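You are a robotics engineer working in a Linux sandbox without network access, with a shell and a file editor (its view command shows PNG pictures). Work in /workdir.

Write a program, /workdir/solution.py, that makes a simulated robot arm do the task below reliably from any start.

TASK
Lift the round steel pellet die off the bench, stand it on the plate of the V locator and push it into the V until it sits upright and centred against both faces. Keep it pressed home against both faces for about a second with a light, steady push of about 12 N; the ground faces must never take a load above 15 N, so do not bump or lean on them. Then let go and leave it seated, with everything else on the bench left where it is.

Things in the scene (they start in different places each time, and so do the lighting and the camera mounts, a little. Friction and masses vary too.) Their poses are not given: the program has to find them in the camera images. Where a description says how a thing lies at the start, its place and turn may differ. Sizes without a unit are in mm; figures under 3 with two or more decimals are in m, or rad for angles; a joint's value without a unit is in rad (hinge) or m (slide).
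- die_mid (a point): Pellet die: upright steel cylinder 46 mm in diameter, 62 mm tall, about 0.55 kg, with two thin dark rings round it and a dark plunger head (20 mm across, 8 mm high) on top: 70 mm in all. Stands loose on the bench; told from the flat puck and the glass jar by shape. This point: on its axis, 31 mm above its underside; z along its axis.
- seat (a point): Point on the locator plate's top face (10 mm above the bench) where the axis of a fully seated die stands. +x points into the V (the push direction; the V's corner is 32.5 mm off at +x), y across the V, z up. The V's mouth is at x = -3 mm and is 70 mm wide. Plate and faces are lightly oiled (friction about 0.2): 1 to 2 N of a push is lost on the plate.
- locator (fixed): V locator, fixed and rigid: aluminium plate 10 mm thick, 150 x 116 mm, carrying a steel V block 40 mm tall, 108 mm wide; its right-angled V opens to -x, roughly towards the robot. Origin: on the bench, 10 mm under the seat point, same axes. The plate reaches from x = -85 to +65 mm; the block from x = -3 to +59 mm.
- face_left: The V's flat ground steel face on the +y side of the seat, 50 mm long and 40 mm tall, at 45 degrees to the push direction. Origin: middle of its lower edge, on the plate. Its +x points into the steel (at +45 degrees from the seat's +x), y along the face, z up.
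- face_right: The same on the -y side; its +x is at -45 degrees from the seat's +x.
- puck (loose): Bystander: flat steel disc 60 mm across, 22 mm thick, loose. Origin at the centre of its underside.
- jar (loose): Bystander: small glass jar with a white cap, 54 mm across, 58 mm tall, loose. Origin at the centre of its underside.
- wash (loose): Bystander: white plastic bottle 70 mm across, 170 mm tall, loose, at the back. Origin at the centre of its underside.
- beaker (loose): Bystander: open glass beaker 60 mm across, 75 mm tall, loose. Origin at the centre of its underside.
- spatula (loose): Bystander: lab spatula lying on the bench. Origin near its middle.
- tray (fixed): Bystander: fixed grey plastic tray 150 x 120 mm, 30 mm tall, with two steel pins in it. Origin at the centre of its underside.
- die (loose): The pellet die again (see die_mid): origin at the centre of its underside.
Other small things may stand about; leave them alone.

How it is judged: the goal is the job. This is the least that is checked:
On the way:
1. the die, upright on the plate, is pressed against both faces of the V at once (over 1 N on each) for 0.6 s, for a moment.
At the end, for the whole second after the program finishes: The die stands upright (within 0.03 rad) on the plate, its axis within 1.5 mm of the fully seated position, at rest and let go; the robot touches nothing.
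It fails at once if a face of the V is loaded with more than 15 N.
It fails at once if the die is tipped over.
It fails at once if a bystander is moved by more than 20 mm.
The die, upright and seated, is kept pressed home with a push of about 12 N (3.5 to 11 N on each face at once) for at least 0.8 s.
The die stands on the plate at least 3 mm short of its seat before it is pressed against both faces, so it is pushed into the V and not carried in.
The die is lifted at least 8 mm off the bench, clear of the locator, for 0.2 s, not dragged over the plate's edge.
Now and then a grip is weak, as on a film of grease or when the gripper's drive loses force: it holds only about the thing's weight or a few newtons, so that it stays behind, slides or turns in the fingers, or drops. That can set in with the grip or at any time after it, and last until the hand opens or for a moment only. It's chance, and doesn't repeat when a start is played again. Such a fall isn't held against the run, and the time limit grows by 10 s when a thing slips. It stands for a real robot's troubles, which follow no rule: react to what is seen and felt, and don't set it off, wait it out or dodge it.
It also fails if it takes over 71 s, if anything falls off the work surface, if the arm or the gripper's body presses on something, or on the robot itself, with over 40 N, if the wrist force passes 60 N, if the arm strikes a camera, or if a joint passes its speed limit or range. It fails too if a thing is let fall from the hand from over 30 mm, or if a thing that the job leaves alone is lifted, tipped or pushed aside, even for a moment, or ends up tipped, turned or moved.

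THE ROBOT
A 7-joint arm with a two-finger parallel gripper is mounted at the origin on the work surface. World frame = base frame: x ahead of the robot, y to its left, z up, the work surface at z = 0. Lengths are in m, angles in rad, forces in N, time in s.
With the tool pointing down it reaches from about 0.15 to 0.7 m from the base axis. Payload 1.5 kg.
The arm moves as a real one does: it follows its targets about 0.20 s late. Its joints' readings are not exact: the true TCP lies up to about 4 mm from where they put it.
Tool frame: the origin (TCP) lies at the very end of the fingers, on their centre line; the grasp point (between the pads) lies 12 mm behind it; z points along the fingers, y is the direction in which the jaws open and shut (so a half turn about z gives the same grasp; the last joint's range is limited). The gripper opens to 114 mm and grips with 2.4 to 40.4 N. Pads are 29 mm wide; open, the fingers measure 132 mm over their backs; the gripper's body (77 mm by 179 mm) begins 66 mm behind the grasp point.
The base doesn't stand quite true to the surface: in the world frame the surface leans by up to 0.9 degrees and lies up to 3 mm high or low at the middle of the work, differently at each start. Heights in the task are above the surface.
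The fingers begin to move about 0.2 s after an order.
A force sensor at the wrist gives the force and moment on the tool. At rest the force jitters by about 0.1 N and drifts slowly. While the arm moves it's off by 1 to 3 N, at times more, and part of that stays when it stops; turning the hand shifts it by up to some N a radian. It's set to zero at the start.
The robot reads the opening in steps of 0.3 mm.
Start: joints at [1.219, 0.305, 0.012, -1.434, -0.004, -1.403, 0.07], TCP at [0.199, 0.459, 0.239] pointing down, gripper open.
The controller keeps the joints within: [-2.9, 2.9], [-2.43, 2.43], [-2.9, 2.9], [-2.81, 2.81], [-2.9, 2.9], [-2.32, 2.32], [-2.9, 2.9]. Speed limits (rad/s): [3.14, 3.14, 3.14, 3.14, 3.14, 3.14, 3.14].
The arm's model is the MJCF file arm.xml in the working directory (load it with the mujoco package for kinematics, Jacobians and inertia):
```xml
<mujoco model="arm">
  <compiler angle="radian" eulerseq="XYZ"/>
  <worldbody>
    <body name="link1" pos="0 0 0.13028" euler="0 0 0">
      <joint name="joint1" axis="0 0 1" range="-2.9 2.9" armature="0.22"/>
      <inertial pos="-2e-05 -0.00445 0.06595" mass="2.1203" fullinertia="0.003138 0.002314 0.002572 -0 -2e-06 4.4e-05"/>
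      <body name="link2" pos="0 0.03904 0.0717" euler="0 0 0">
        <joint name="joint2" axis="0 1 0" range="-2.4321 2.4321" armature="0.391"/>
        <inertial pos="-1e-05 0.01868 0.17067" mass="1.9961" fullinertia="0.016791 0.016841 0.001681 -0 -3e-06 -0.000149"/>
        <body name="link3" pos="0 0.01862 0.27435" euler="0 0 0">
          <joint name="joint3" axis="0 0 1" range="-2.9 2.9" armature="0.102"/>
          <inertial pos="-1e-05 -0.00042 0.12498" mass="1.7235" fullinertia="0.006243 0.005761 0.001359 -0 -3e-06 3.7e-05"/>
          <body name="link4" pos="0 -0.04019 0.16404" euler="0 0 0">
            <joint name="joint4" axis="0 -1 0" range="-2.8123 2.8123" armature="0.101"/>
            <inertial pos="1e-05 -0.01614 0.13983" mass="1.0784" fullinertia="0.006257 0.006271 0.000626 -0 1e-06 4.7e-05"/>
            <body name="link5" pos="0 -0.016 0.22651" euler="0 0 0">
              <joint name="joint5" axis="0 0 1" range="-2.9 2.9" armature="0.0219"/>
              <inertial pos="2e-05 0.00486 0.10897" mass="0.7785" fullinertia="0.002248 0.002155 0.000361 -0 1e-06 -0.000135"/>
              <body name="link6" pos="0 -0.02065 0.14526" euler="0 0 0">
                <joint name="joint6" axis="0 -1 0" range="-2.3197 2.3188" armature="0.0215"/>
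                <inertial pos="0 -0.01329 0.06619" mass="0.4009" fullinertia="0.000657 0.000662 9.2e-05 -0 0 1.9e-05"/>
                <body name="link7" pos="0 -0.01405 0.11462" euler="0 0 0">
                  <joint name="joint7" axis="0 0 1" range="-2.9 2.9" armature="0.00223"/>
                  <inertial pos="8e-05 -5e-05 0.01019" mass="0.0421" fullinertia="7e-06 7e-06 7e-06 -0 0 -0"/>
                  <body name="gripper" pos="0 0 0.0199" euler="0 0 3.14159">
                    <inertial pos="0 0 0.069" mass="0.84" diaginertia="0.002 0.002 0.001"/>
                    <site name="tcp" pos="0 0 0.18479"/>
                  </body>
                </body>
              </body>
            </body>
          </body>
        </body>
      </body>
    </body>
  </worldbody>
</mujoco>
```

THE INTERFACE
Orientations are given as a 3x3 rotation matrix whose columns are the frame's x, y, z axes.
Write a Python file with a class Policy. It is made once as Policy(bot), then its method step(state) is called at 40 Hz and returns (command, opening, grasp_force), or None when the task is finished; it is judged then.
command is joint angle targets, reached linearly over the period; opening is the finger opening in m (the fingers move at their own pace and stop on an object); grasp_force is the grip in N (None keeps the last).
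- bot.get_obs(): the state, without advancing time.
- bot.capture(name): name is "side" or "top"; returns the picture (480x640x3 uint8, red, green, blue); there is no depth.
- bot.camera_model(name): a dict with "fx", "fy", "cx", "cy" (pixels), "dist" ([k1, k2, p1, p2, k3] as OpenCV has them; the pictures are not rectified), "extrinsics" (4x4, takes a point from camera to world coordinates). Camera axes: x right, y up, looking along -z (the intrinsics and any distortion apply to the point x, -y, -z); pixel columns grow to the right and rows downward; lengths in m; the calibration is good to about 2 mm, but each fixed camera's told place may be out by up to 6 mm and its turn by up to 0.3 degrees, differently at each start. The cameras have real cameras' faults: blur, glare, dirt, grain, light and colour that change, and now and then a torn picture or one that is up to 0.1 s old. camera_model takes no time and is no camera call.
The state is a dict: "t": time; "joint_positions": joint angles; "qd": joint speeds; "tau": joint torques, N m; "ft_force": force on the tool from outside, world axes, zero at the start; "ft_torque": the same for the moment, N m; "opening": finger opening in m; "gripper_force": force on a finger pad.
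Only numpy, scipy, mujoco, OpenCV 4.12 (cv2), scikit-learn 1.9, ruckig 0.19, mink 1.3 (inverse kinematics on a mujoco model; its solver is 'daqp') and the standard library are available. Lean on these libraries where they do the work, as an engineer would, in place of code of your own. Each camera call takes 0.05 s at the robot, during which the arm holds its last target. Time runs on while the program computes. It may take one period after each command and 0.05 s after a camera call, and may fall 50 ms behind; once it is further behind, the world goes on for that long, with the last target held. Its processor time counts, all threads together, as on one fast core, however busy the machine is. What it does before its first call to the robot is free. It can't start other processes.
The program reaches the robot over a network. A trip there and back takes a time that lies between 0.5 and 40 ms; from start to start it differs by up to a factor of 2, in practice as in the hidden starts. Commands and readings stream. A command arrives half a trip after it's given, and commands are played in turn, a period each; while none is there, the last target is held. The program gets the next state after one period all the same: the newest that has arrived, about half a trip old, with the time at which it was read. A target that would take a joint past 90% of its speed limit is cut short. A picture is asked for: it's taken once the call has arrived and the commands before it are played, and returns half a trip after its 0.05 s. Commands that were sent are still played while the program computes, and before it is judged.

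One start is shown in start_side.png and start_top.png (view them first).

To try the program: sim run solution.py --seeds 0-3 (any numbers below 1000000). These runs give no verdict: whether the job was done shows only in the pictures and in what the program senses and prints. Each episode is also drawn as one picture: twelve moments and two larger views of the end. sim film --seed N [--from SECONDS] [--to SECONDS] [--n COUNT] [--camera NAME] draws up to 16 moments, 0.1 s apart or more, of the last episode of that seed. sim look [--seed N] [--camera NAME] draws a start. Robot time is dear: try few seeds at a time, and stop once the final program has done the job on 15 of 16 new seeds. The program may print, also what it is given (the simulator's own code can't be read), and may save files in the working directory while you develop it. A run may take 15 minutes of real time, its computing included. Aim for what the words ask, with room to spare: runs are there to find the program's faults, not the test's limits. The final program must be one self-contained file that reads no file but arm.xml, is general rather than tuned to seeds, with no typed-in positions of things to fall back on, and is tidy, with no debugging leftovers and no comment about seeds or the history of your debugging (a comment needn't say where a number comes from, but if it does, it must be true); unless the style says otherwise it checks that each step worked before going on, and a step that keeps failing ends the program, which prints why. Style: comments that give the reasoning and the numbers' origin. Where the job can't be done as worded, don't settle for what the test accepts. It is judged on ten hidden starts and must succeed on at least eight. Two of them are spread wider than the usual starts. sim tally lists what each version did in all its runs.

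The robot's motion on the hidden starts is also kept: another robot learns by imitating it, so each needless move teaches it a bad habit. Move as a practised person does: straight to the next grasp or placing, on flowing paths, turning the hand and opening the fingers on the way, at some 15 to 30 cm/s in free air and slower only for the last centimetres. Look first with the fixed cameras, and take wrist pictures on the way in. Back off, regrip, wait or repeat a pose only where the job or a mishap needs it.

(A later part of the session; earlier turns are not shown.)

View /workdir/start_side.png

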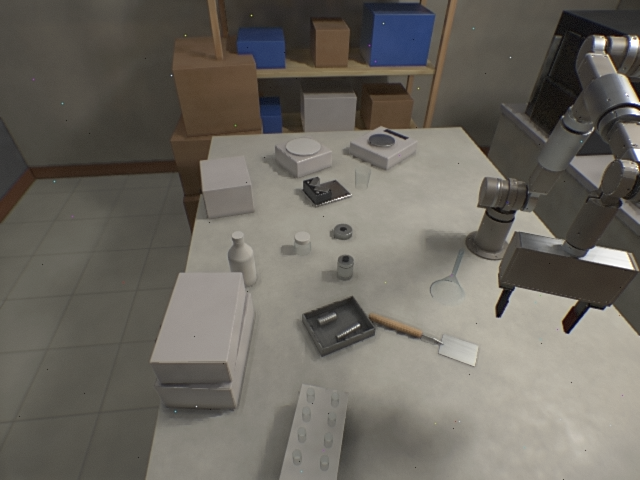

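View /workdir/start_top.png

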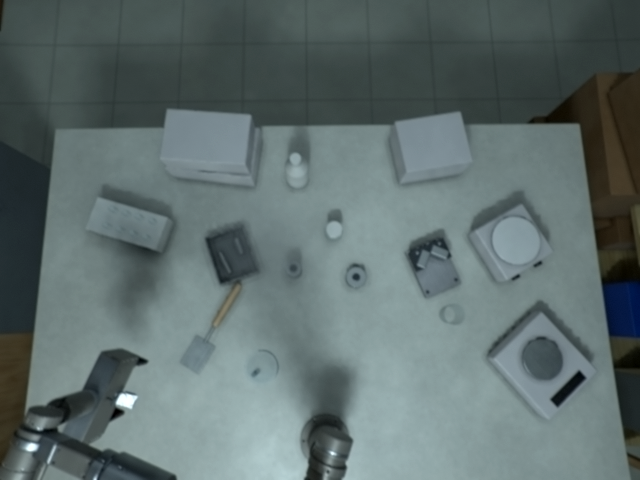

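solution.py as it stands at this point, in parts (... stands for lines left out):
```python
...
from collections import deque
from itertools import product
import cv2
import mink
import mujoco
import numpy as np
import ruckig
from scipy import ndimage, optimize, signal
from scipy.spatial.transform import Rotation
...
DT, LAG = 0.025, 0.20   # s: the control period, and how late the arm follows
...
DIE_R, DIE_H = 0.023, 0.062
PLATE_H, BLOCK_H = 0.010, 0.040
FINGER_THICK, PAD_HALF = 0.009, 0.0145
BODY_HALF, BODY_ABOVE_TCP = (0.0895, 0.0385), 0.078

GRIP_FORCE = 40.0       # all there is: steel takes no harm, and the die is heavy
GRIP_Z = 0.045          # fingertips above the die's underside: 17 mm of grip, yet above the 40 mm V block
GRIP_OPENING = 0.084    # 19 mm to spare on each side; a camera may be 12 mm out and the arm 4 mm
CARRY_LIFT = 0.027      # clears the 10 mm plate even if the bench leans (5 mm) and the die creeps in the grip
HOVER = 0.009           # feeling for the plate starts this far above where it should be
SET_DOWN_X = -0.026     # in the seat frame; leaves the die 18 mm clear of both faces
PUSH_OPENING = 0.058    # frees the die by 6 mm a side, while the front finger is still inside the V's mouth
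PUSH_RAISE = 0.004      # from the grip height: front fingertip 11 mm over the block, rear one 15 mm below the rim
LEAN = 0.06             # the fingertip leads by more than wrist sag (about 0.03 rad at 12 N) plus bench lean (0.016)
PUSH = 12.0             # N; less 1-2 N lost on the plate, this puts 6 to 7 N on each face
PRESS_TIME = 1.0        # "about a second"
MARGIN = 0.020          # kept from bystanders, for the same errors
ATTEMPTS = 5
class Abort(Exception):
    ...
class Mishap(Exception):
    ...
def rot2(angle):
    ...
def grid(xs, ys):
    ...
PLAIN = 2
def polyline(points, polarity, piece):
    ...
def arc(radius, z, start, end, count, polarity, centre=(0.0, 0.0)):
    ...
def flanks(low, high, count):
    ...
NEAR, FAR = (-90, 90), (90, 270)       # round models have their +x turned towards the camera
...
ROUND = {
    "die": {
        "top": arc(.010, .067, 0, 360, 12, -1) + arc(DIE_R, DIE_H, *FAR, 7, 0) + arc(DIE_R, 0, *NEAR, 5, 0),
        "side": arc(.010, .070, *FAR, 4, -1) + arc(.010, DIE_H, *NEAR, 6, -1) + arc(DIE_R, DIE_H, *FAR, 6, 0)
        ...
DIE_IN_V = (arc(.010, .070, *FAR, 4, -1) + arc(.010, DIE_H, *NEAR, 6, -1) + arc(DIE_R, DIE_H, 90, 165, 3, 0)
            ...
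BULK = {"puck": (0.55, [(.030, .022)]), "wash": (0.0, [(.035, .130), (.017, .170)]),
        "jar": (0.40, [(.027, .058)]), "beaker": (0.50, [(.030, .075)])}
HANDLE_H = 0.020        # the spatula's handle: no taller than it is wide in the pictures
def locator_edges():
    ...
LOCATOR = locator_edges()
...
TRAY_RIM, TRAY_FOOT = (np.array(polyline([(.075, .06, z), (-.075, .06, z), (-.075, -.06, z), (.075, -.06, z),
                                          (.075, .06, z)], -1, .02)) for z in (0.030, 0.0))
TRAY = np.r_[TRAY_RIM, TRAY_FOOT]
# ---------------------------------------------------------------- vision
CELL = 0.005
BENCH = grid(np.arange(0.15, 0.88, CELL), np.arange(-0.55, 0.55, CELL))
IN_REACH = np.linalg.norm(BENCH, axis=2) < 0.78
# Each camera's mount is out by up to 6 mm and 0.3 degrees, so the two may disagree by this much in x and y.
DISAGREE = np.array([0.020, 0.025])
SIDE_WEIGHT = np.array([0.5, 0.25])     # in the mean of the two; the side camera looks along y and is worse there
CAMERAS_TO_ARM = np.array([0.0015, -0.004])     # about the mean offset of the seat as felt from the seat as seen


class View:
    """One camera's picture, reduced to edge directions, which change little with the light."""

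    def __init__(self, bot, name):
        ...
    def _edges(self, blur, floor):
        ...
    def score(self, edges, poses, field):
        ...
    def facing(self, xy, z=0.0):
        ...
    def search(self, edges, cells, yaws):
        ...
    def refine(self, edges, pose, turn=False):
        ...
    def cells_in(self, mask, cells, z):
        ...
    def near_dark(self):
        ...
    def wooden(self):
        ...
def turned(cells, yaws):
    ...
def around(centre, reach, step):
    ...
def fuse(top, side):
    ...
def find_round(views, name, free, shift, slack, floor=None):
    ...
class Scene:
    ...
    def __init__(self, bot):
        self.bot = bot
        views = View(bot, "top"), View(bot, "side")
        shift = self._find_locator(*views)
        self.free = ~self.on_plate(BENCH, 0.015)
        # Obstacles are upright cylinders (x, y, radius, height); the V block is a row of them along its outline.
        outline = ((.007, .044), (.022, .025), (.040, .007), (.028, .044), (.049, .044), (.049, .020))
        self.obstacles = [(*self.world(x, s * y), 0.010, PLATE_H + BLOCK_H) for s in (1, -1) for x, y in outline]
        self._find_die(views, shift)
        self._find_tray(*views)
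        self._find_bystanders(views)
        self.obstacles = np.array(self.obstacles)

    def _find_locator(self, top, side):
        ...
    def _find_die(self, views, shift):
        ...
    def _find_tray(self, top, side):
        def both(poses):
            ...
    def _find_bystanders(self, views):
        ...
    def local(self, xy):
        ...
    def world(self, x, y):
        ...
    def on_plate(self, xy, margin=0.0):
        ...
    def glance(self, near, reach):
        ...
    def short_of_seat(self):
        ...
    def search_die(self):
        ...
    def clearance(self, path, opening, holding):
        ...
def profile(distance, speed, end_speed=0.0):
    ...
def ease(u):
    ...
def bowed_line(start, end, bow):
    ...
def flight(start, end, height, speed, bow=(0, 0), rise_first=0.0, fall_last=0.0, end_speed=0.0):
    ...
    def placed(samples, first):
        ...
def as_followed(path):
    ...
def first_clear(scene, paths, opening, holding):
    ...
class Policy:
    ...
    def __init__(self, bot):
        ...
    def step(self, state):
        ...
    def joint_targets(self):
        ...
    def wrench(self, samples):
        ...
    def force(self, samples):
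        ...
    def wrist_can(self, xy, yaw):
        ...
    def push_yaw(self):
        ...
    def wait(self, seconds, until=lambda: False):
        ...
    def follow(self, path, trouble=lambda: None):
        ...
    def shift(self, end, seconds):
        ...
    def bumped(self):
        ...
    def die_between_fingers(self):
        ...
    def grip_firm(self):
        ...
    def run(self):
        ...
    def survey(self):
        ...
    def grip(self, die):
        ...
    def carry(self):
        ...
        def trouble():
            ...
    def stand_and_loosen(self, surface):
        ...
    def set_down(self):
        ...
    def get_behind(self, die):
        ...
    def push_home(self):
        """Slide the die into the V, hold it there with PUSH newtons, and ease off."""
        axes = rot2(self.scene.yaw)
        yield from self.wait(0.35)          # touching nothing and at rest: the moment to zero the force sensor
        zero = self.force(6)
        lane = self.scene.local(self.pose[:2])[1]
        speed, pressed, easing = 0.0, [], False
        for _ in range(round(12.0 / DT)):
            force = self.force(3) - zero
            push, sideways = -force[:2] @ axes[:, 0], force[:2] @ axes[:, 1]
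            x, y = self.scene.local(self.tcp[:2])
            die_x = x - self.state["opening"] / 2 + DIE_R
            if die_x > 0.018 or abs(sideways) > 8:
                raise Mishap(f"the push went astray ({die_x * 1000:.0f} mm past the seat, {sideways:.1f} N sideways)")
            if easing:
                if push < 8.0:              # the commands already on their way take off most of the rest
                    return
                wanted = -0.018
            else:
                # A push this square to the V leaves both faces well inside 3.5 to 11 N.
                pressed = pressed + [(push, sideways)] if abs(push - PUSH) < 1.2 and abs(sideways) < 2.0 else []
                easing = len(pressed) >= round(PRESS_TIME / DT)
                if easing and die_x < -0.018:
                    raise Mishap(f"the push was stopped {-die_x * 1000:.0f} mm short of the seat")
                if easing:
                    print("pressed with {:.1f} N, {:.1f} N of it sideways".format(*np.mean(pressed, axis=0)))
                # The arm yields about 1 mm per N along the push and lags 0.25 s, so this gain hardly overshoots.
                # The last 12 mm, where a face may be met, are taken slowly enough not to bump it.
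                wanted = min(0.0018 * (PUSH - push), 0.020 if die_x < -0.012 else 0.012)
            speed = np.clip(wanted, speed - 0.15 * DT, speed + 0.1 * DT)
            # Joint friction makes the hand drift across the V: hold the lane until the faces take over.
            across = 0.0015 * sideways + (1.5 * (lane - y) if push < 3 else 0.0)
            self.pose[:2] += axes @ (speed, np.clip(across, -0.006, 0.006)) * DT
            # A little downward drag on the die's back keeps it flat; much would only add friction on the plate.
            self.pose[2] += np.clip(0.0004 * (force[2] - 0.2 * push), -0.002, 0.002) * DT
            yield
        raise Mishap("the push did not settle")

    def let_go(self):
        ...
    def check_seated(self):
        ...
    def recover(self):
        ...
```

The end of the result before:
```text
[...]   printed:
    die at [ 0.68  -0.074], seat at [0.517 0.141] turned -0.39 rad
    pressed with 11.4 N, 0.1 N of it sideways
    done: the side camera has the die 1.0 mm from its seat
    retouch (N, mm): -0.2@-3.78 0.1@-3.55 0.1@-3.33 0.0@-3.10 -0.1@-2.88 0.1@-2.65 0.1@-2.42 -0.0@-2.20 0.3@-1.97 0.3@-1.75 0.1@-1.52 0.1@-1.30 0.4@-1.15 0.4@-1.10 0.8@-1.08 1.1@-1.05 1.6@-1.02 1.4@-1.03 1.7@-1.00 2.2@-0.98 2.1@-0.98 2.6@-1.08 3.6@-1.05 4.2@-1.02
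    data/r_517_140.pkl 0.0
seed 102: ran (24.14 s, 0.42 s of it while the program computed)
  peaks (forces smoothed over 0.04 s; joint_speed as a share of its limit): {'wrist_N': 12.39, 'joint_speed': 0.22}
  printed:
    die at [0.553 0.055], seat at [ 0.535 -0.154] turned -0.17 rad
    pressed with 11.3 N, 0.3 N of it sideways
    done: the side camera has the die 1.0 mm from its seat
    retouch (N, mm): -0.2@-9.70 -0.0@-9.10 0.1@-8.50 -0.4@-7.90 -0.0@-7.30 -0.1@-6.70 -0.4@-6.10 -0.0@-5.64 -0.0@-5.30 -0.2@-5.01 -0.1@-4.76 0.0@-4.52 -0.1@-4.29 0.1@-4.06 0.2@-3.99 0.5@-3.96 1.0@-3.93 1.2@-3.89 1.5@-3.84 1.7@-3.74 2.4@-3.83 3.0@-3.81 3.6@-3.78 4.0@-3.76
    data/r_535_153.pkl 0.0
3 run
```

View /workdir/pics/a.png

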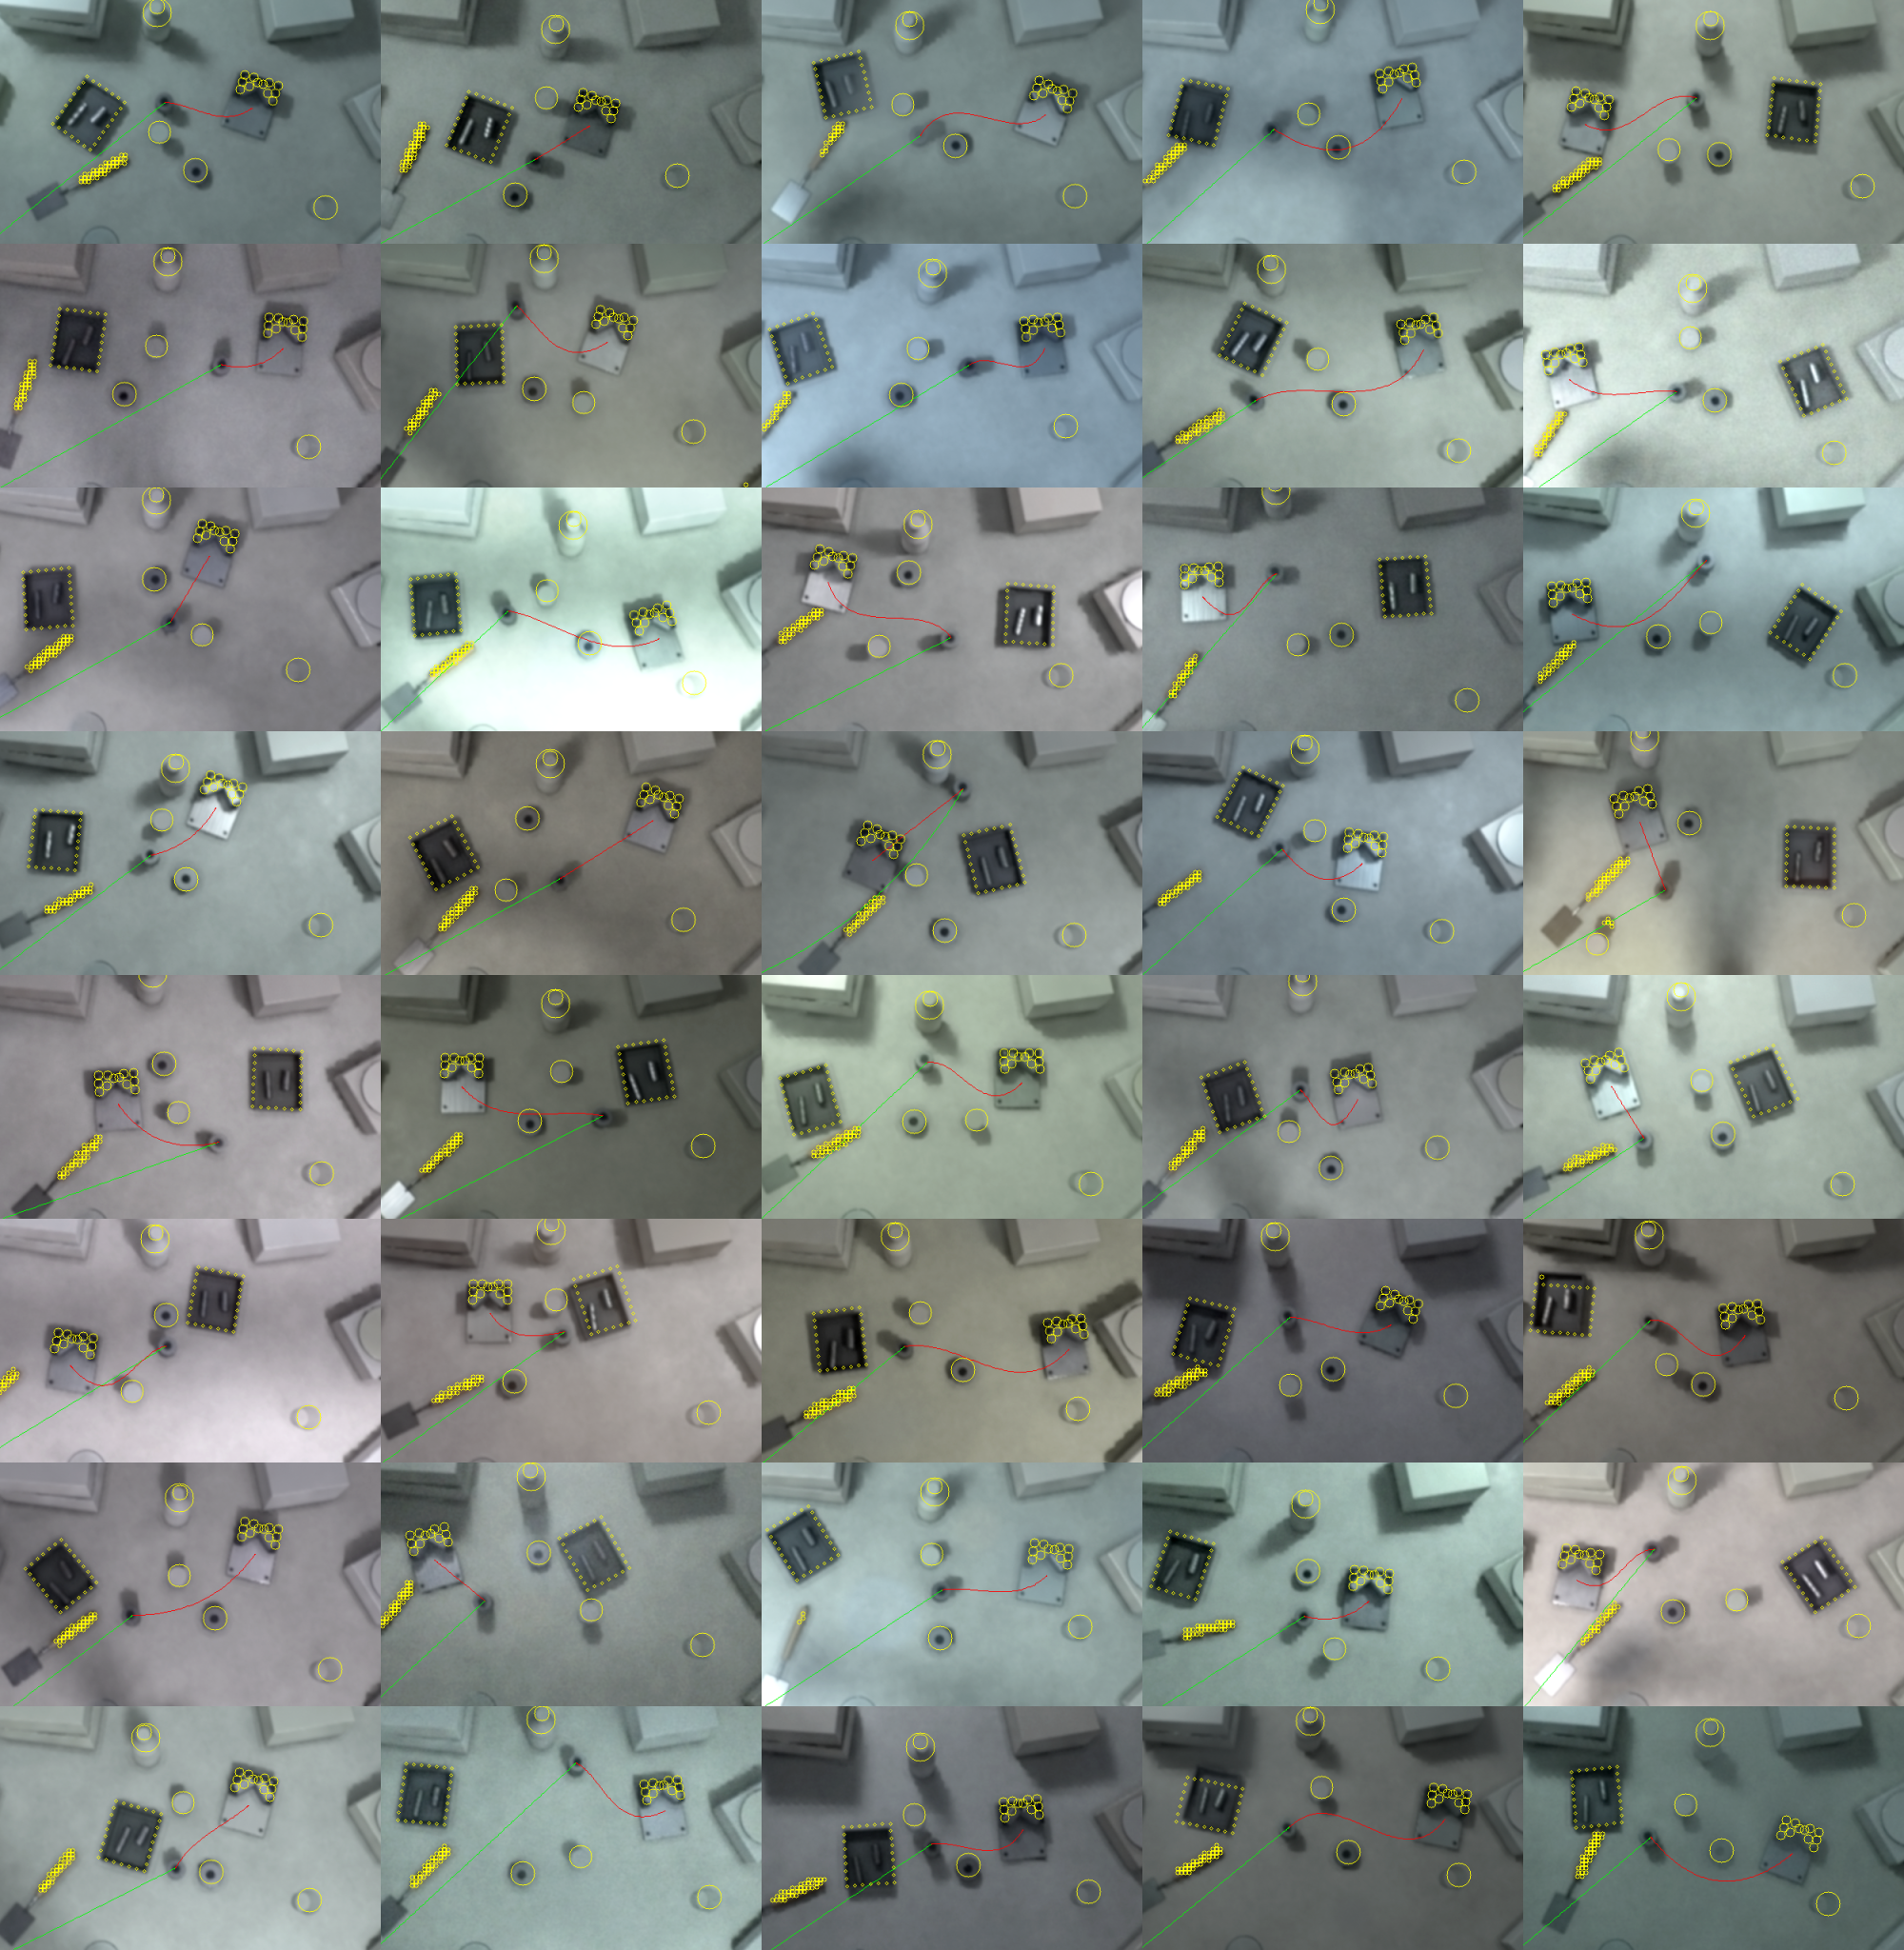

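```bash
cd /workdir; mv data/r_* data/old; python3 - <<'E'
s=open('solution.py').read()
def R(a,b):
    global s
    assert s.count(a)==1,a
    s=s.replace(a,b)
R("SET_DOWN_X = -0.026     # in the seat frame; leaves the die 18 mm clear of both faces","SET_DOWN_X = -0.038     # in the seat frame; far enough out to come in from the side, past the block's corner")
R("s * y), 0.010, PLATE_H","s * y), 0.007, PLATE_H")
R("CAMERAS_TO_ARM = np.array([0.0015, -0.004])     # about the mean offset of the seat as felt from the seat as seen","CAMERAS_TO_ARM = np.array([0.0, -0.004])        # on average the arm feels things this far from where they are seen")
R("0.020 if die_x < -0.012 else 0.012)","0.025 if die_x < -0.014 else 0.012)")
R("The last 12 mm, where","The last 14 mm, where")
open('solution.py','w').write(s)
E
OMP_NUM_THREADS=1 python3 dev/t3.py | grep -v "die at" | awk '{print NR,$1,$2,$7,$9}' | paste - - - -
```

View /workdir/pics/a.png

```bash
cd /workdir; sed -n '/^# -* paths/,$p' solution.py; awk 'length>120{print FILENAME": "FNR}' solution.py
```

```text
1 0.79 0.01 0.072 0.022	2 0.68 0.01 0.072 0.023	3 0.66 0.06 0.072 0.023	4 0.72 0.20 0.090 0.023
5 0.69 0.07 0.072 0.021	6 0.75 0.01 0.072 0.023	7 0.81 0.04 0.072 0.021	8 0.79 0.02 0.072 0.023
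9 0.87 0.24 0.090 0.023	10 1.09 0.01 0.072 0.023	11 0.84 0.01 0.072 0.023	12 0.70 0.25 0.090 0.021
13 0.88 0.01 0.072 0.020	14 0.91 0.04 0.072 0.023	15 2.09 0.06 0.072 0.019	16 1.22 0.03 0.072 0.023
17 1.02 0.02 0.072 0.023	18 1.33 0.35 0.120 0.016	19 0.94 0.02 0.072 0.021	20 1.04 0.01 0.072 0.023
21 0.94 0.05 0.072 0.021	22 0.87 0.21 0.090 0.022	23 1.08 0.02 0.120 0.023	24 1.01 0.05 0.072 0.023
25 0.99 0.02 0.072 0.023	26 0.95 0.11 0.072 0.021	27 1.01 0.02 0.072 0.022	28 0.96 0.25 0.090 0.023
29 1.00 0.02 0.072 0.023	30 0.98 0.05 0.072 0.023	31 0.94 0.19 0.090 0.023	32 0.92 0.01 0.072 0.023
33 0.80 0.01 0.072 0.023	34 0.90 0.02 0.072 0.023	35 1.09 0.28 0.090 0.023	36 1.05 0.02 0.072 0.022
37 0.96 0.14 0.072 0.021	38 1.01 0.03 0.072 0.023	39 0.92 0.01 0.072 0.023	40 1.04 0.15 0.072 0.023
```

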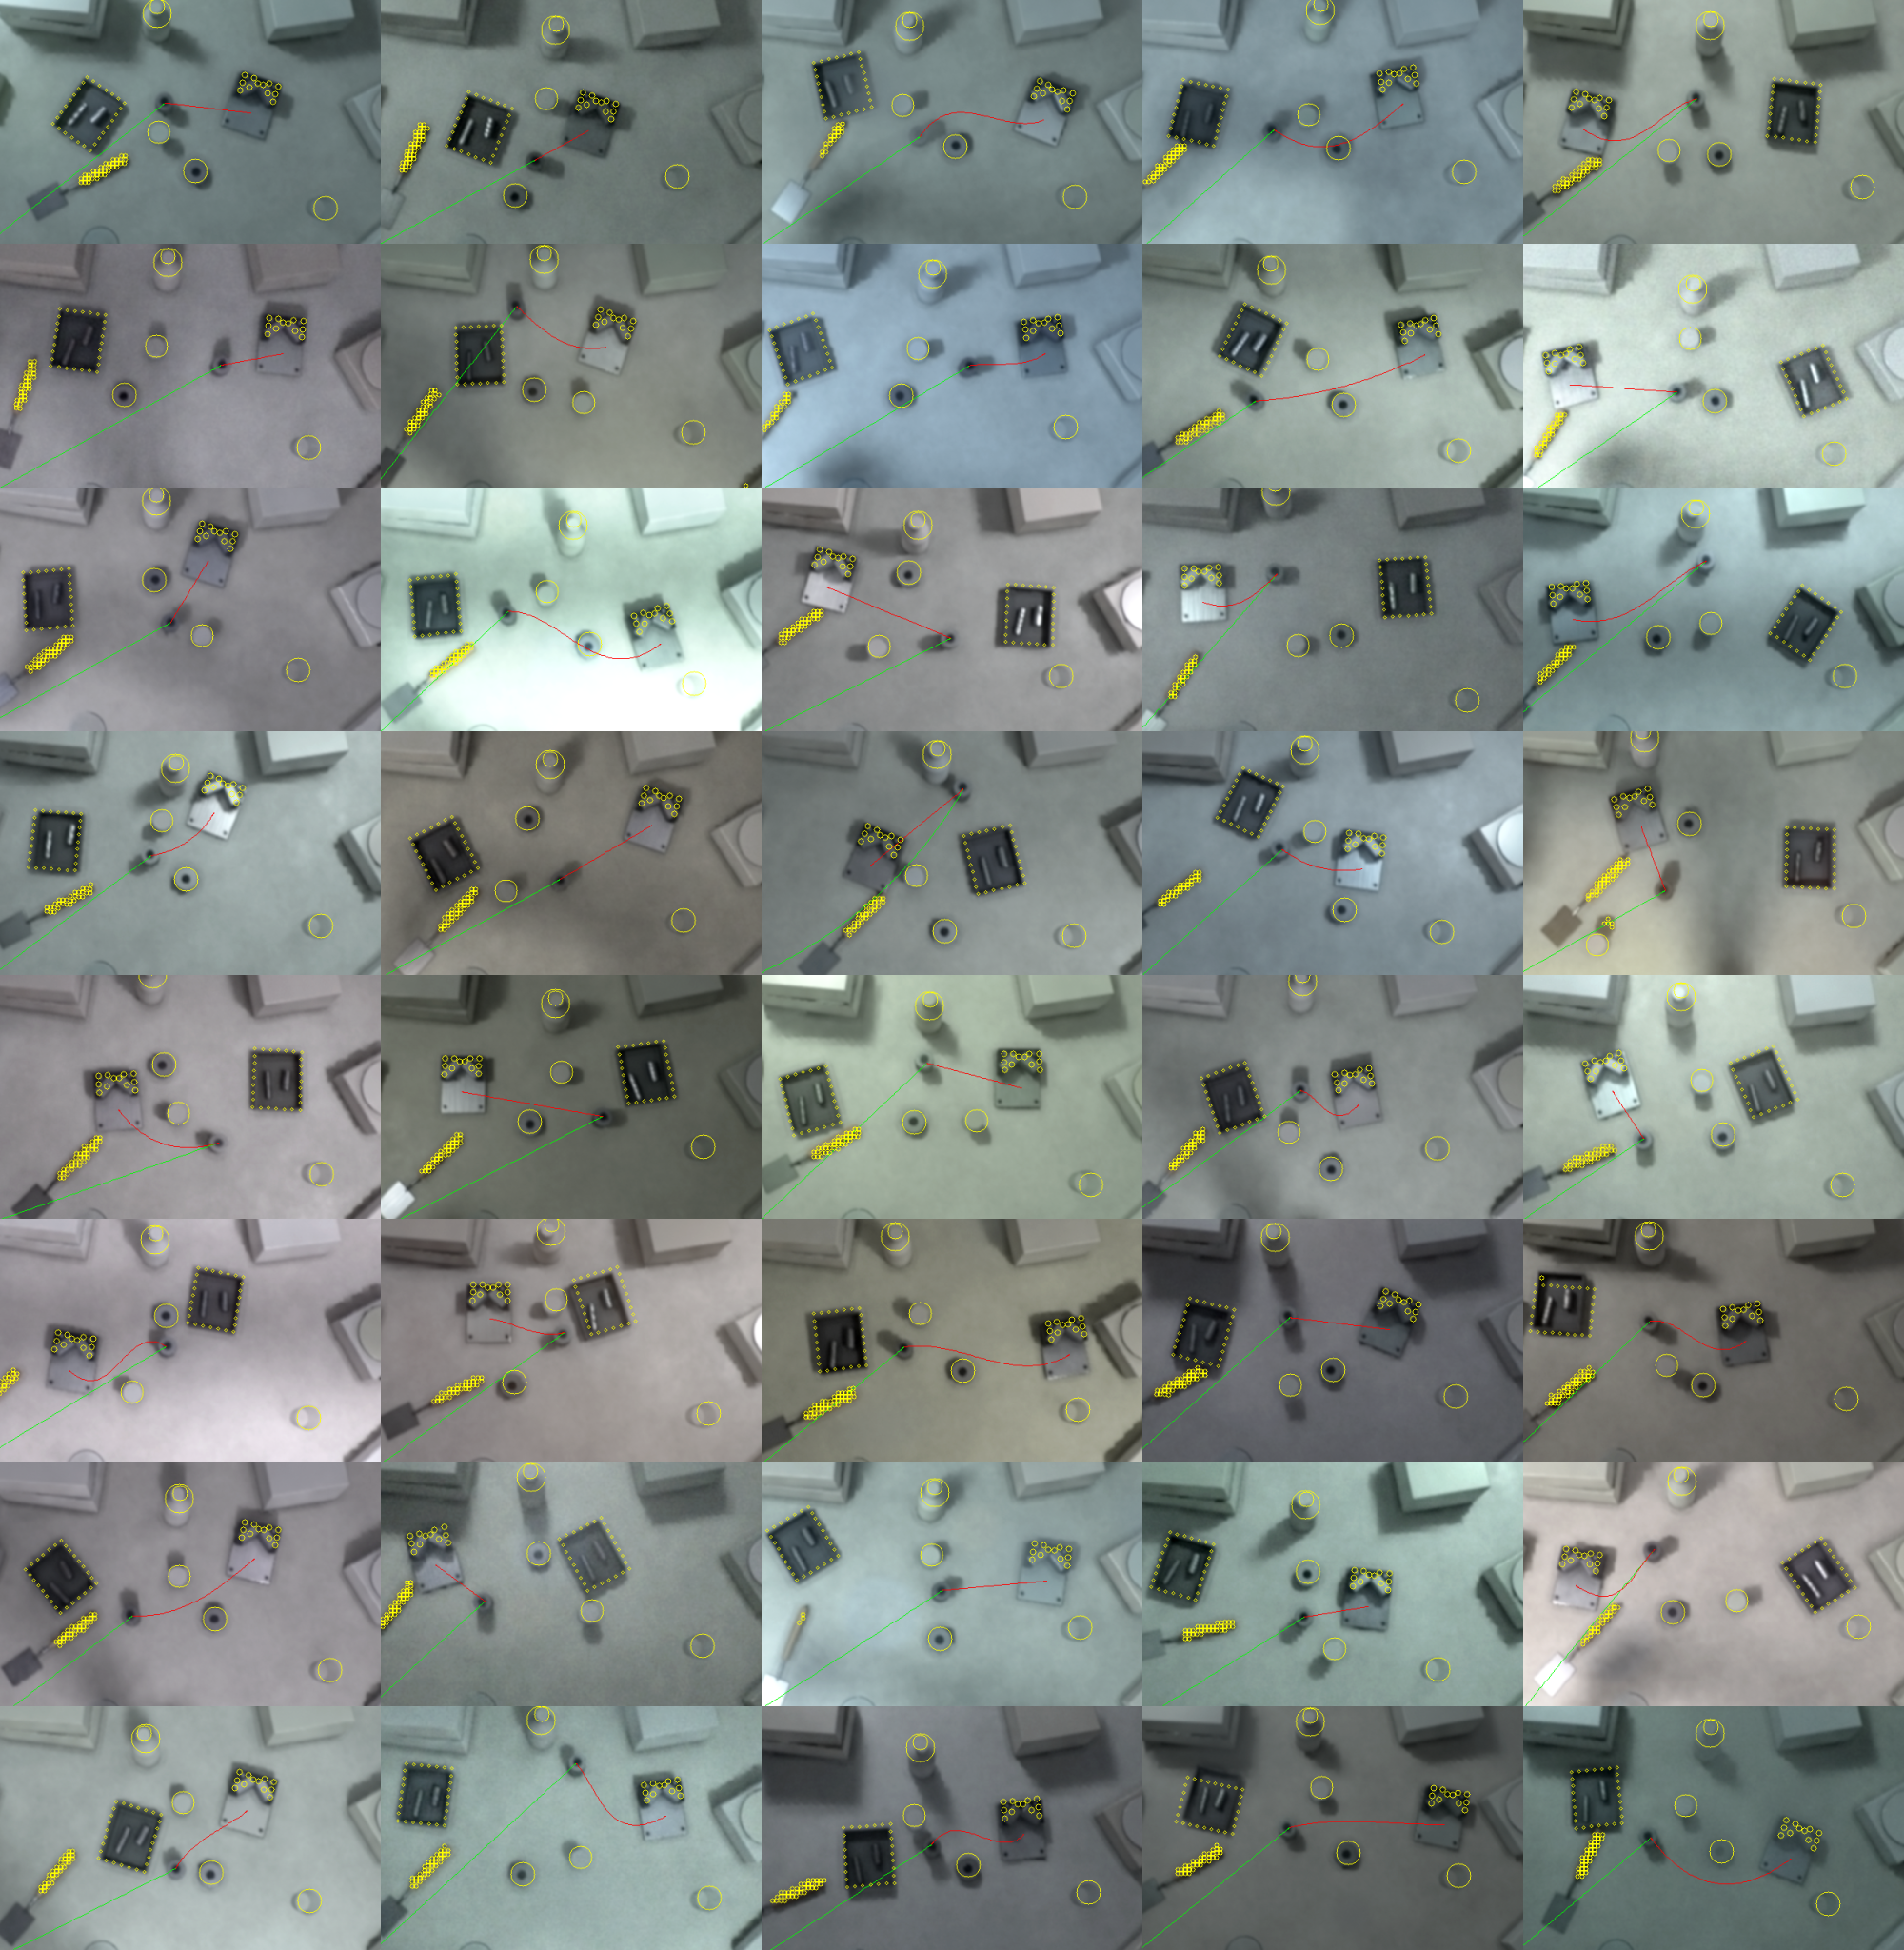

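```text
# ---------------------------------------------------------------- paths
# A pose of the hand is x, y, z of the TCP, the yaw of the line on which the jaws open, and the lean.
def profile(distance, speed, end_speed=0.0):
    """Jerk-limited travel from rest, sampled each period. The gentle limits keep the soft wrist from swinging."""
    if distance < 1e-4:
        return np.array([distance])
    goal = ruckig.InputParameter(1)
    goal.target_position, goal.target_velocity = [distance], [end_speed]
    goal.max_velocity, goal.max_acceleration, goal.max_jerk = [speed], [0.5], [1.5]
    trajectory = ruckig.Trajectory(1)
    ruckig.Ruckig(1).calculate(goal, trajectory)
    times = np.linspace(0, trajectory.duration, int(np.ceil(trajectory.duration / DT)) + 1)[1:]
    return np.array([trajectory.at_time(t)[0][0] for t in times])


def ease(u):
    u = np.clip(u, 0, 1)
    return u * u * (3 - 2 * u)


def bowed_line(start, end, bow):
    """Bezier curve whose two inner control points lie bow[0] and bow[1] to the left of the straight line."""
    step = end - start
    left = np.array([-step[1], step[0]]) / (np.linalg.norm(step) + 1e-9)
    u = np.linspace(0, 1, 200)[:, None]
    points = start + u * step + 3 * u * (1 - u) * ((1 - u) * bow[0] + u * bow[1]) * left
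    return points, np.r_[0, np.cumsum(np.linalg.norm(np.diff(points, axis=0), axis=1))]


def flight(start, end, height, speed, bow=(0, 0), rise_first=0.0, fall_last=0.0, end_speed=0.0):
    """One flowing move: up to a height, across, and down, overlapped but for the first rise and the last fall."""
    height = max(height, start[2], end[2])
    points, lengths = bowed_line(start[:2], end[:2], bow)
    across = profile(lengths[-1], speed)
    up, down = profile(height - start[2], 0.15), profile(height - end[2], 0.15, end_speed)
    lead = min(np.searchsorted(up, rise_first), len(up))
    tail = len(down) - np.searchsorted(down, down[-1] - fall_last)
    turning = int(1.5 * abs(end[3] - start[3]) / 1.2 / DT)      # eased, at most 1.2 rad/s
    count = max(lead + max(len(across), turning) + tail, len(up) + len(down))

    def placed(samples, first):
        return np.r_[np.zeros(first), samples, np.full(count - first - len(samples), samples[-1])]

    travelled = placed(across, lead)
    blend = ease((np.arange(1, count + 1) - lead) / (count - lead - tail))
    return np.c_[np.interp(travelled, lengths, points[:, 0]), np.interp(travelled, lengths, points[:, 1]),
                 start[2] + placed(up, 0) - placed(down, count - len(down)),
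                 start[3:] + blend[:, None] * (end[3:] - start[3:])]


def as_followed(path):
    """The path that the hand really takes. It trails its targets by LAG, and so cuts corners."""
    travel, keep = np.pad(path - path[0], ((0, 16), (0, 0)), "edge"), LAG / (LAG + DT)
    return path[0] + signal.lfilter([1 - keep], [1, -keep], travel, axis=0)


def first_clear(scene, paths, opening, holding):
    """The first path that keeps MARGIN from everything (or as much as its start allows); failing that, the best."""
    best, best_gap = None, -np.inf
    for path in paths:
        gaps = scene.clearance(as_followed(path)[::2], opening, holding)
        if gaps.min() >= min(MARGIN, gaps[0] - 0.001):
            return path
        if gaps.min() > best_gap:
            best, best_gap = path, gaps.min()
    if best_gap < 0.005:
        raise Abort("there is no way past the bystanders")
    return best


# ---------------------------------------------------------------- the robot
class Policy:
    """The job is written as generators; each `yield` lets one control period pass."""

    def __init__(self, bot):
        model = mujoco.MjModel.from_xml_path("arm.xml")
        self.measured, self.commanded = mink.Configuration(model), mink.Configuration(model)
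        self.tcp_task = mink.FrameTask("tcp", "site", position_cost=1.0, orientation_cost=0.5)
        # The spare joint is spent on keeping the elbow up.
        self.elbow_task = mink.PostureTask(model, cost=[0, 0, 0.02, 0, 0, 0, 0])
        self.elbow_task.set_target(np.zeros(model.nq))
        self.limits = [mink.ConfigurationLimit(model)]
        self.bot = bot
        self.state = self.tcp = self.scene = None
        self.pose = self.last_pose = None
        self.opening = GRIP_OPENING
        self.wrenches = deque(maxlen=40)
        self.job = self.run()

    def step(self, state):
        self.state = state
        self.wrenches.append(np.r_[state["ft_force"], state["ft_torque"]])
        self.measured.update(np.asarray(state["joint_positions"]))
        hand = self.measured.get_transform_frame_to_world("tcp", "site")
        self.tcp = hand.translation()
        if self.pose is None:
            jaws = hand.rotation().as_matrix()[:, 1]
            self.pose = self.last_pose = np.r_[self.tcp, np.arctan2(jaws[1], jaws[0]), 0.0]
            self.commanded.update(self.measured.q)
        before = self.pose.copy()
        try:
            next(self.job)
        except StopIteration:
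            return None
        except Abort as reason:
            print(f"stopped: {reason}")
            return None
        self.last_pose = before
        return self.joint_targets(), self.opening, GRIP_FORCE

    def joint_targets(self):
        c, s = np.cos(self.pose[3]), np.sin(self.pose[3])
        down = np.array([[-s, c, 0], [c, s, 0], [0, 0, -1]])
        lean = Rotation.from_rotvec(self.pose[4] * np.r_[rot2(self.scene.yaw) @ (0, -1), 0]).as_matrix()
        self.tcp_task.set_target(mink.SE3.from_rotation_and_translation(mink.SO3.from_matrix(lean @ down), self.pose[:3]))
        for _ in range(2):
            velocity = mink.solve_ik(self.commanded, [self.tcp_task, self.elbow_task], DT, "daqp", 1e-4,
                                     limits=self.limits)
            self.commanded.integrate_inplace(velocity, DT)
        return self.commanded.q.copy()

    # ------------------------------------------------------------ small helpers
    def wrench(self, samples):
        return np.median(list(self.wrenches)[-samples:], axis=0)

    def force(self, samples):
        return self.wrench(samples)[:3]

    def wrist_can(self, xy, yaw):
        """Whether the last joint (limit 2.9) allows this yaw there. It turns with the bearing and against the yaw."""
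        bearing = np.arctan2(xy[1], xy[0]) - np.arctan2(self.pose[1], self.pose[0])
        return abs(self.commanded.q[6] + bearing - (yaw - self.pose[3])) < 2.75

    def push_yaw(self):
        """Jaws in line with the push, whichever way round is nearer."""
        yaws = [yaw for yaw in self.scene.yaw + np.pi * np.arange(-2, 3) if self.wrist_can(self.scene.seat, yaw)]
        return min(yaws, key=lambda yaw: abs(yaw - self.pose[3]))

    def wait(self, seconds, until=lambda: False):
        for _ in range(round(seconds / DT)):
            if until():
                return True
            yield
        return until()

    def follow(self, path, trouble=lambda: None):
        for pose in path:
            if reason := trouble():
                raise Mishap(reason)
            self.pose = pose.copy()
            yield

    def shift(self, end, seconds):
        """A small eased move."""
        shares = ease(np.linspace(0, 1, round(seconds / DT) + 1)[1:, None])
        yield from self.follow(self.pose + shares * (end - self.pose))

    def bumped(self):
        # Well above the die's weight (5.4 N) plus the sensor's error in motion (3 N).
        return "the hand met something" if np.linalg.norm(self.force(3)) > 15 else None

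    def die_between_fingers(self):
        return abs(self.state["opening"] - 2 * DIE_R) < 0.003

    def grip_firm(self):
        return self.die_between_fingers() and self.state["gripper_force"] > GRIP_FORCE / 2

    # ------------------------------------------------------------ the steps of the job
    def run(self):
        self.scene = scene = self.survey()
        print(f"die at {scene.die.round(3)}, seat at {scene.seat.round(3)} turned {scene.yaw:.2f} rad")
        die = scene.die
        for _ in range(ATTEMPTS):
            try:
                x, y = scene.local(die)
                if -0.060 < x < 0.010 and abs(y) < 0.010:       # a mishap has left it in front of the V
                    yield from self.get_behind(die)
                else:
                    yield from self.grip(die)
                    yield from self.carry()
                    yield from self.set_down()
                yield from self.push_home()
                yield from self.let_go()
                self.check_seated()
                return
            except Mishap as reason:
                print(f"{self.state['t']:.1f} s: {reason}")
                die = yield from self.recover()
        raise Abort(f"the die is not seated after {ATTEMPTS} attempts")

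    def survey(self):
        """Glare and light change from picture to picture, so a failed look is worth repeating."""
        for tries_left in (2, 1, 0):
            try:
                return Scene(self.bot)
            except Abort:
                if not tries_left:
                    raise

    def grip(self, die):
        """Come down over the die, with the jaws as near to the pushing direction as the bystanders allow."""
        self.opening = GRIP_OPENING
        z = GRIP_Z + (PLATE_H + PUSH_RAISE) * self.scene.on_plate(die)
        yaws = [yaw for yaw in self.push_yaw() + np.radians(sorted(range(-90, 91, 10), key=abs))
                if self.wrist_can(die, yaw)]
        # The fingertips stay above the die's head (25 mm over the grip height) until they are round it.
        far = np.linalg.norm(die - self.pose[:2]) > 0.008
        paths = (flight(self.pose, np.r_[die, z, yaw, 0], z + 0.040 * far, 0.26, (bow, bow), 0.030 * far, fall * far)
                 for fall, bow in ((0.035, 0), (0.130, 0), (0.035, -0.08), (0.035, 0.08)) for yaw in yaws)
        yield from self.follow(first_clear(self.scene, paths, GRIP_OPENING, False), self.bumped)
        yield from self.wait(1.0, lambda: np.linalg.norm(self.tcp - self.pose[:3]) < 0.005)
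        self.opening = 0.0
        if not (yield from self.wait(1.2, self.grip_firm)):
            raise Mishap(f"no firm grip ({self.state['opening'] * 1000:.0f} mm, {self.state['gripper_force']:.0f} N)")
        yield from self.wait(0.1)

    def carry(self):
        """Lift the die and take it to just above the plate, by the shortest clear way; low if that can be."""
        start = self.pose.copy()
        end = np.r_[self.scene.world(SET_DOWN_X, 0), PLATE_H + GRIP_Z + HOVER, self.push_yaw(), 0]
        bows = sorted(product(np.arange(-0.15, 0.151, 0.03), repeat=2), key=lambda b: np.hypot(*b))
        lengths = [bowed_line(start[:2], end[:2], bow)[1][-1] for bow in bows]
        # Low, over the puck or tray, or over the glassware. A fall from higher up is likelier to topple the die,
        # so each mm of height weighs like 5 mm of way.
        lifts = [lift for lift in (CARRY_LIFT, 0.045, 0.075, 0.092) if lift > self.scene.unsure_height + 0.013]
        options = sorted((length + 5 * lift, lift, bow) for lift in lifts for bow, length in zip(bows, lengths))
        # It rises straight until the fingers would be clear of a die that stayed behind.
        paths = (flight(start, end, start[2] + lift, 0.20, bow, max(0.022, lift - 0.035), 0.7 * (lift - 0.019), 0.01)
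                 for _, lift, bow in options)

        def trouble():
            # A slip shows in the fingers closing. The weight is too near the sensor's error in motion to go by.
            if not self.die_between_fingers():
                return "the die slipped"
            # A fading grip is a reason to stand the die down, but not on a bystander or the plate's edge.
            below = np.r_[self.pose[:2], GRIP_Z, self.pose[3:]][None]
            if not self.grip_firm() and not self.scene.on_plate(self.pose[:2], 0.055) \
                    and self.scene.clearance(below, GRIP_OPENING, True)[0] > 0.025:
                return "the grip went weak"
            return self.bumped()

        yield from self.follow(first_clear(self.scene, paths, 2 * DIE_R, True), trouble)

    def stand_and_loosen(self, surface):
        """Lower the die until the surface takes its weight, then free it. Returns the wrench it caused hanging."""
        hanging = list(self.wrenches)[-12:]
        # The lower bound ends the search if the die has crept down in the grip and stands already.
        while self.die_between_fingers() and self.tcp[2] > surface + GRIP_Z - 0.010:
            if self.force(2)[2] - np.median(hanging, axis=0)[2] > 3.0:      # of the die's 4 to 6 N
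                break
            hanging.append(self.wrenches[-1])
            # The arm is stiff downwards; at 10 mm/s it lags only 2 mm, which keeps the touch light.
            self.pose[2] -= (0.040 if self.pose[2] > surface + GRIP_Z + HOVER + 0.001 else 0.010) * DT
            yield
        self.pose[2] = self.tcp[2]
        self.opening = PUSH_OPENING
        return np.median(hanging[-24:], axis=0)

    def set_down(self):
        """Stand the die on the plate and lean the rear finger in behind it."""
        hanging = yield from self.stand_and_loosen(PLATE_H)
        if not self.die_between_fingers():
            raise Mishap("the die slipped over the plate")
        if not (yield from self.wait(1.0, lambda: self.state["opening"] > 2 * DIE_R + 0.003)):
            raise Abort("the fingers do not open")
        # The touch shows how the bench leans (up to 5 mm here); anything more is the die having crept down.
        z = PLATE_H + GRIP_Z + np.clip(self.pose[2] - PLATE_H - GRIP_Z, -0.005, 0.005) + PUSH_RAISE
        yield from self.shift(np.r_[self.pose[:2], z, self.pose[3:]], 0.2)
        # Moment over weight tells how far along the pads the die hung; aim the middle of the pad at it.
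        weight = hanging - self.wrench(7)
        offset = np.clip(weight[3:5] @ rot2(self.scene.yaw)[:, 0] / min(weight[2], -4.0), -0.015, 0.015)
        yield from self.shift(np.r_[self.scene.world(SET_DOWN_X, offset), z, self.pose[3], LEAN], 0.55)

    def get_behind(self, die):
        """Put the open fingers round a die that already stands in front of the V."""
        self.opening = GRIP_OPENING
        end = np.r_[die, PLATE_H + GRIP_Z + PUSH_RAISE, self.push_yaw(), LEAN]
        yield from self.follow(flight(self.pose, end, end[2] + 0.040, 0.20, (0, 0), 0.030, 0.030), self.bumped)

    def push_home(self):
        """Slide the die into the V, hold it there with PUSH newtons, and ease off."""
        axes = rot2(self.scene.yaw)
        yield from self.wait(0.35)          # touching nothing and at rest: the moment to zero the force sensor
        zero = self.force(6)
        lane = self.scene.local(self.pose[:2])[1]
        speed, pressed, easing = 0.0, [], False
        for _ in range(round(12.0 / DT)):
            force = self.force(3) - zero
            push, sideways = -force[:2] @ axes[:, 0], force[:2] @ axes[:, 1]
            x, y = self.scene.local(self.tcp[:2])
            die_x = x - self.state["opening"] / 2 + DIE_R
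            if die_x > 0.018 or abs(sideways) > 8:
                raise Mishap(f"the push went astray ({die_x * 1000:.0f} mm past the seat, {sideways:.1f} N sideways)")
            if easing:
                if push < 8.0:              # the commands already on their way take off most of the rest
                    return
                wanted = -0.018
            else:
                # A push this square to the V leaves both faces well inside 3.5 to 11 N.
                pressed = pressed + [(push, sideways)] if abs(push - PUSH) < 1.2 and abs(sideways) < 2.0 else []
                easing = len(pressed) >= round(PRESS_TIME / DT)
                if easing and die_x < -0.018:
                    raise Mishap(f"the push was stopped {-die_x * 1000:.0f} mm short of the seat")
                if easing:
                    print("pressed with {:.1f} N, {:.1f} N of it sideways".format(*np.mean(pressed, axis=0)))
                # The arm yields about 1 mm per N along the push and lags 0.25 s, so this gain hardly overshoots.
                # The last 14 mm, where a face may be met, are taken slowly enough not to bump it.
                wanted = min(0.0018 * (PUSH - push), 0.025 if die_x < -0.014 else 0.012)
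            speed = np.clip(wanted, speed - 0.15 * DT, speed + 0.1 * DT)
            # Joint friction makes the hand drift across the V: hold the lane until the faces take over.
            across = 0.0015 * sideways + (1.5 * (lane - y) if push < 3 else 0.0)
            self.pose[:2] += axes @ (speed, np.clip(across, -0.006, 0.006)) * DT
            # A little downward drag on the die's back keeps it flat; much would only add friction on the plate.
            self.pose[2] += np.clip(0.0004 * (force[2] - 0.2 * push), -0.002, 0.002) * DT
            yield
        raise Mishap("the push did not settle")

    def let_go(self):
        """Open the fingers, centre them on the die, and rise clear of it."""
        centre = self.tcp[:2] - rot2(self.scene.yaw) @ (self.state["opening"] / 2 - DIE_R - 0.002, 0)
        self.opening = GRIP_OPENING
        rise = np.r_[np.zeros(6), profile(0.060, 0.15)]         # begins once the finger has left the die
        path = np.tile(self.pose, (len(rise), 1))
        path[:, :2] += ease(np.arange(1, len(rise) + 1) / 16)[:, None] * (centre - self.pose[:2])
        path[:, 2] += rise
        yield from self.follow(path)
        yield from self.wait(0.2)

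    def check_seated(self):
        short, score = self.scene.short_of_seat()
        if score < 0.5:
            print("done: seated by touch; the side camera has no clear view to confirm it")
        elif short > 0.004:                 # a pixel is 2 to 3.5 mm there
            raise Mishap(f"the die stands {short * 1000:.0f} mm short of its seat")
        else:
            print(f"done: the side camera has the die {abs(short) * 1000:.1f} mm from its seat")

    def recover(self):
        """Stop, free the die, and find where it stands now."""
        lost_at, velocity = self.tcp[:2].copy(), self.pose - self.last_pose
        if self.bumped() or np.linalg.norm(self.force(5)[:2]) > 6:
            self.pose[:3], velocity = self.tcp, 0 * velocity        # don't lean on whatever was met
        if not self.die_between_fingers():
            self.opening = max(self.opening, PUSH_OPENING)
        for share in np.linspace(1, 0, 10):
            self.pose += share * velocity
            yield
        surface = PLATE_H * self.scene.on_plate(self.pose[:2], DIE_R)
        if self.opening == 0:               # a die that is still in the fingers is stood down, never dropped
            yield from self.stand_and_loosen(surface)
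            lost_at = self.tcp[:2].copy()
        yield from self.wait(1.0, lambda: self.state["opening"] > PUSH_OPENING - 0.005)
        # On the plate the fingers open wide only once they are above the V block.
        if surface and self.pose[2] < PLATE_H + GRIP_Z + HOVER:
            yield from self.shift(np.r_[self.pose[:2], PLATE_H + GRIP_Z + HOVER, self.pose[3:]], 0.4)
        self.opening = GRIP_OPENING
        yield from self.wait(0.4)           # clears the view, and lets a fallen die stop rocking
        die, score = self.scene.glance(lost_at, 0.060)
        if score < 0.55:
            # Swing the arm out of both cameras' way, above the tallest thing on the bench.
            turn = -0.6 * np.sign(self.pose[1])
            aside = rot2(turn) @ self.pose[:2] * 0.4 / np.linalg.norm(self.pose[:2])
            lookout = np.r_[aside, 0.200, self.pose[3] + turn, 0]
            yield from self.follow(flight(self.pose, lookout, 0, 0.26, rise_first=0.080))
            yield from self.wait(0.3)
            die, score = self.scene.search_die()
            if score < 0.62:
                raise Abort("the die is no longer seen standing")
        return die
solution.py: 512
```

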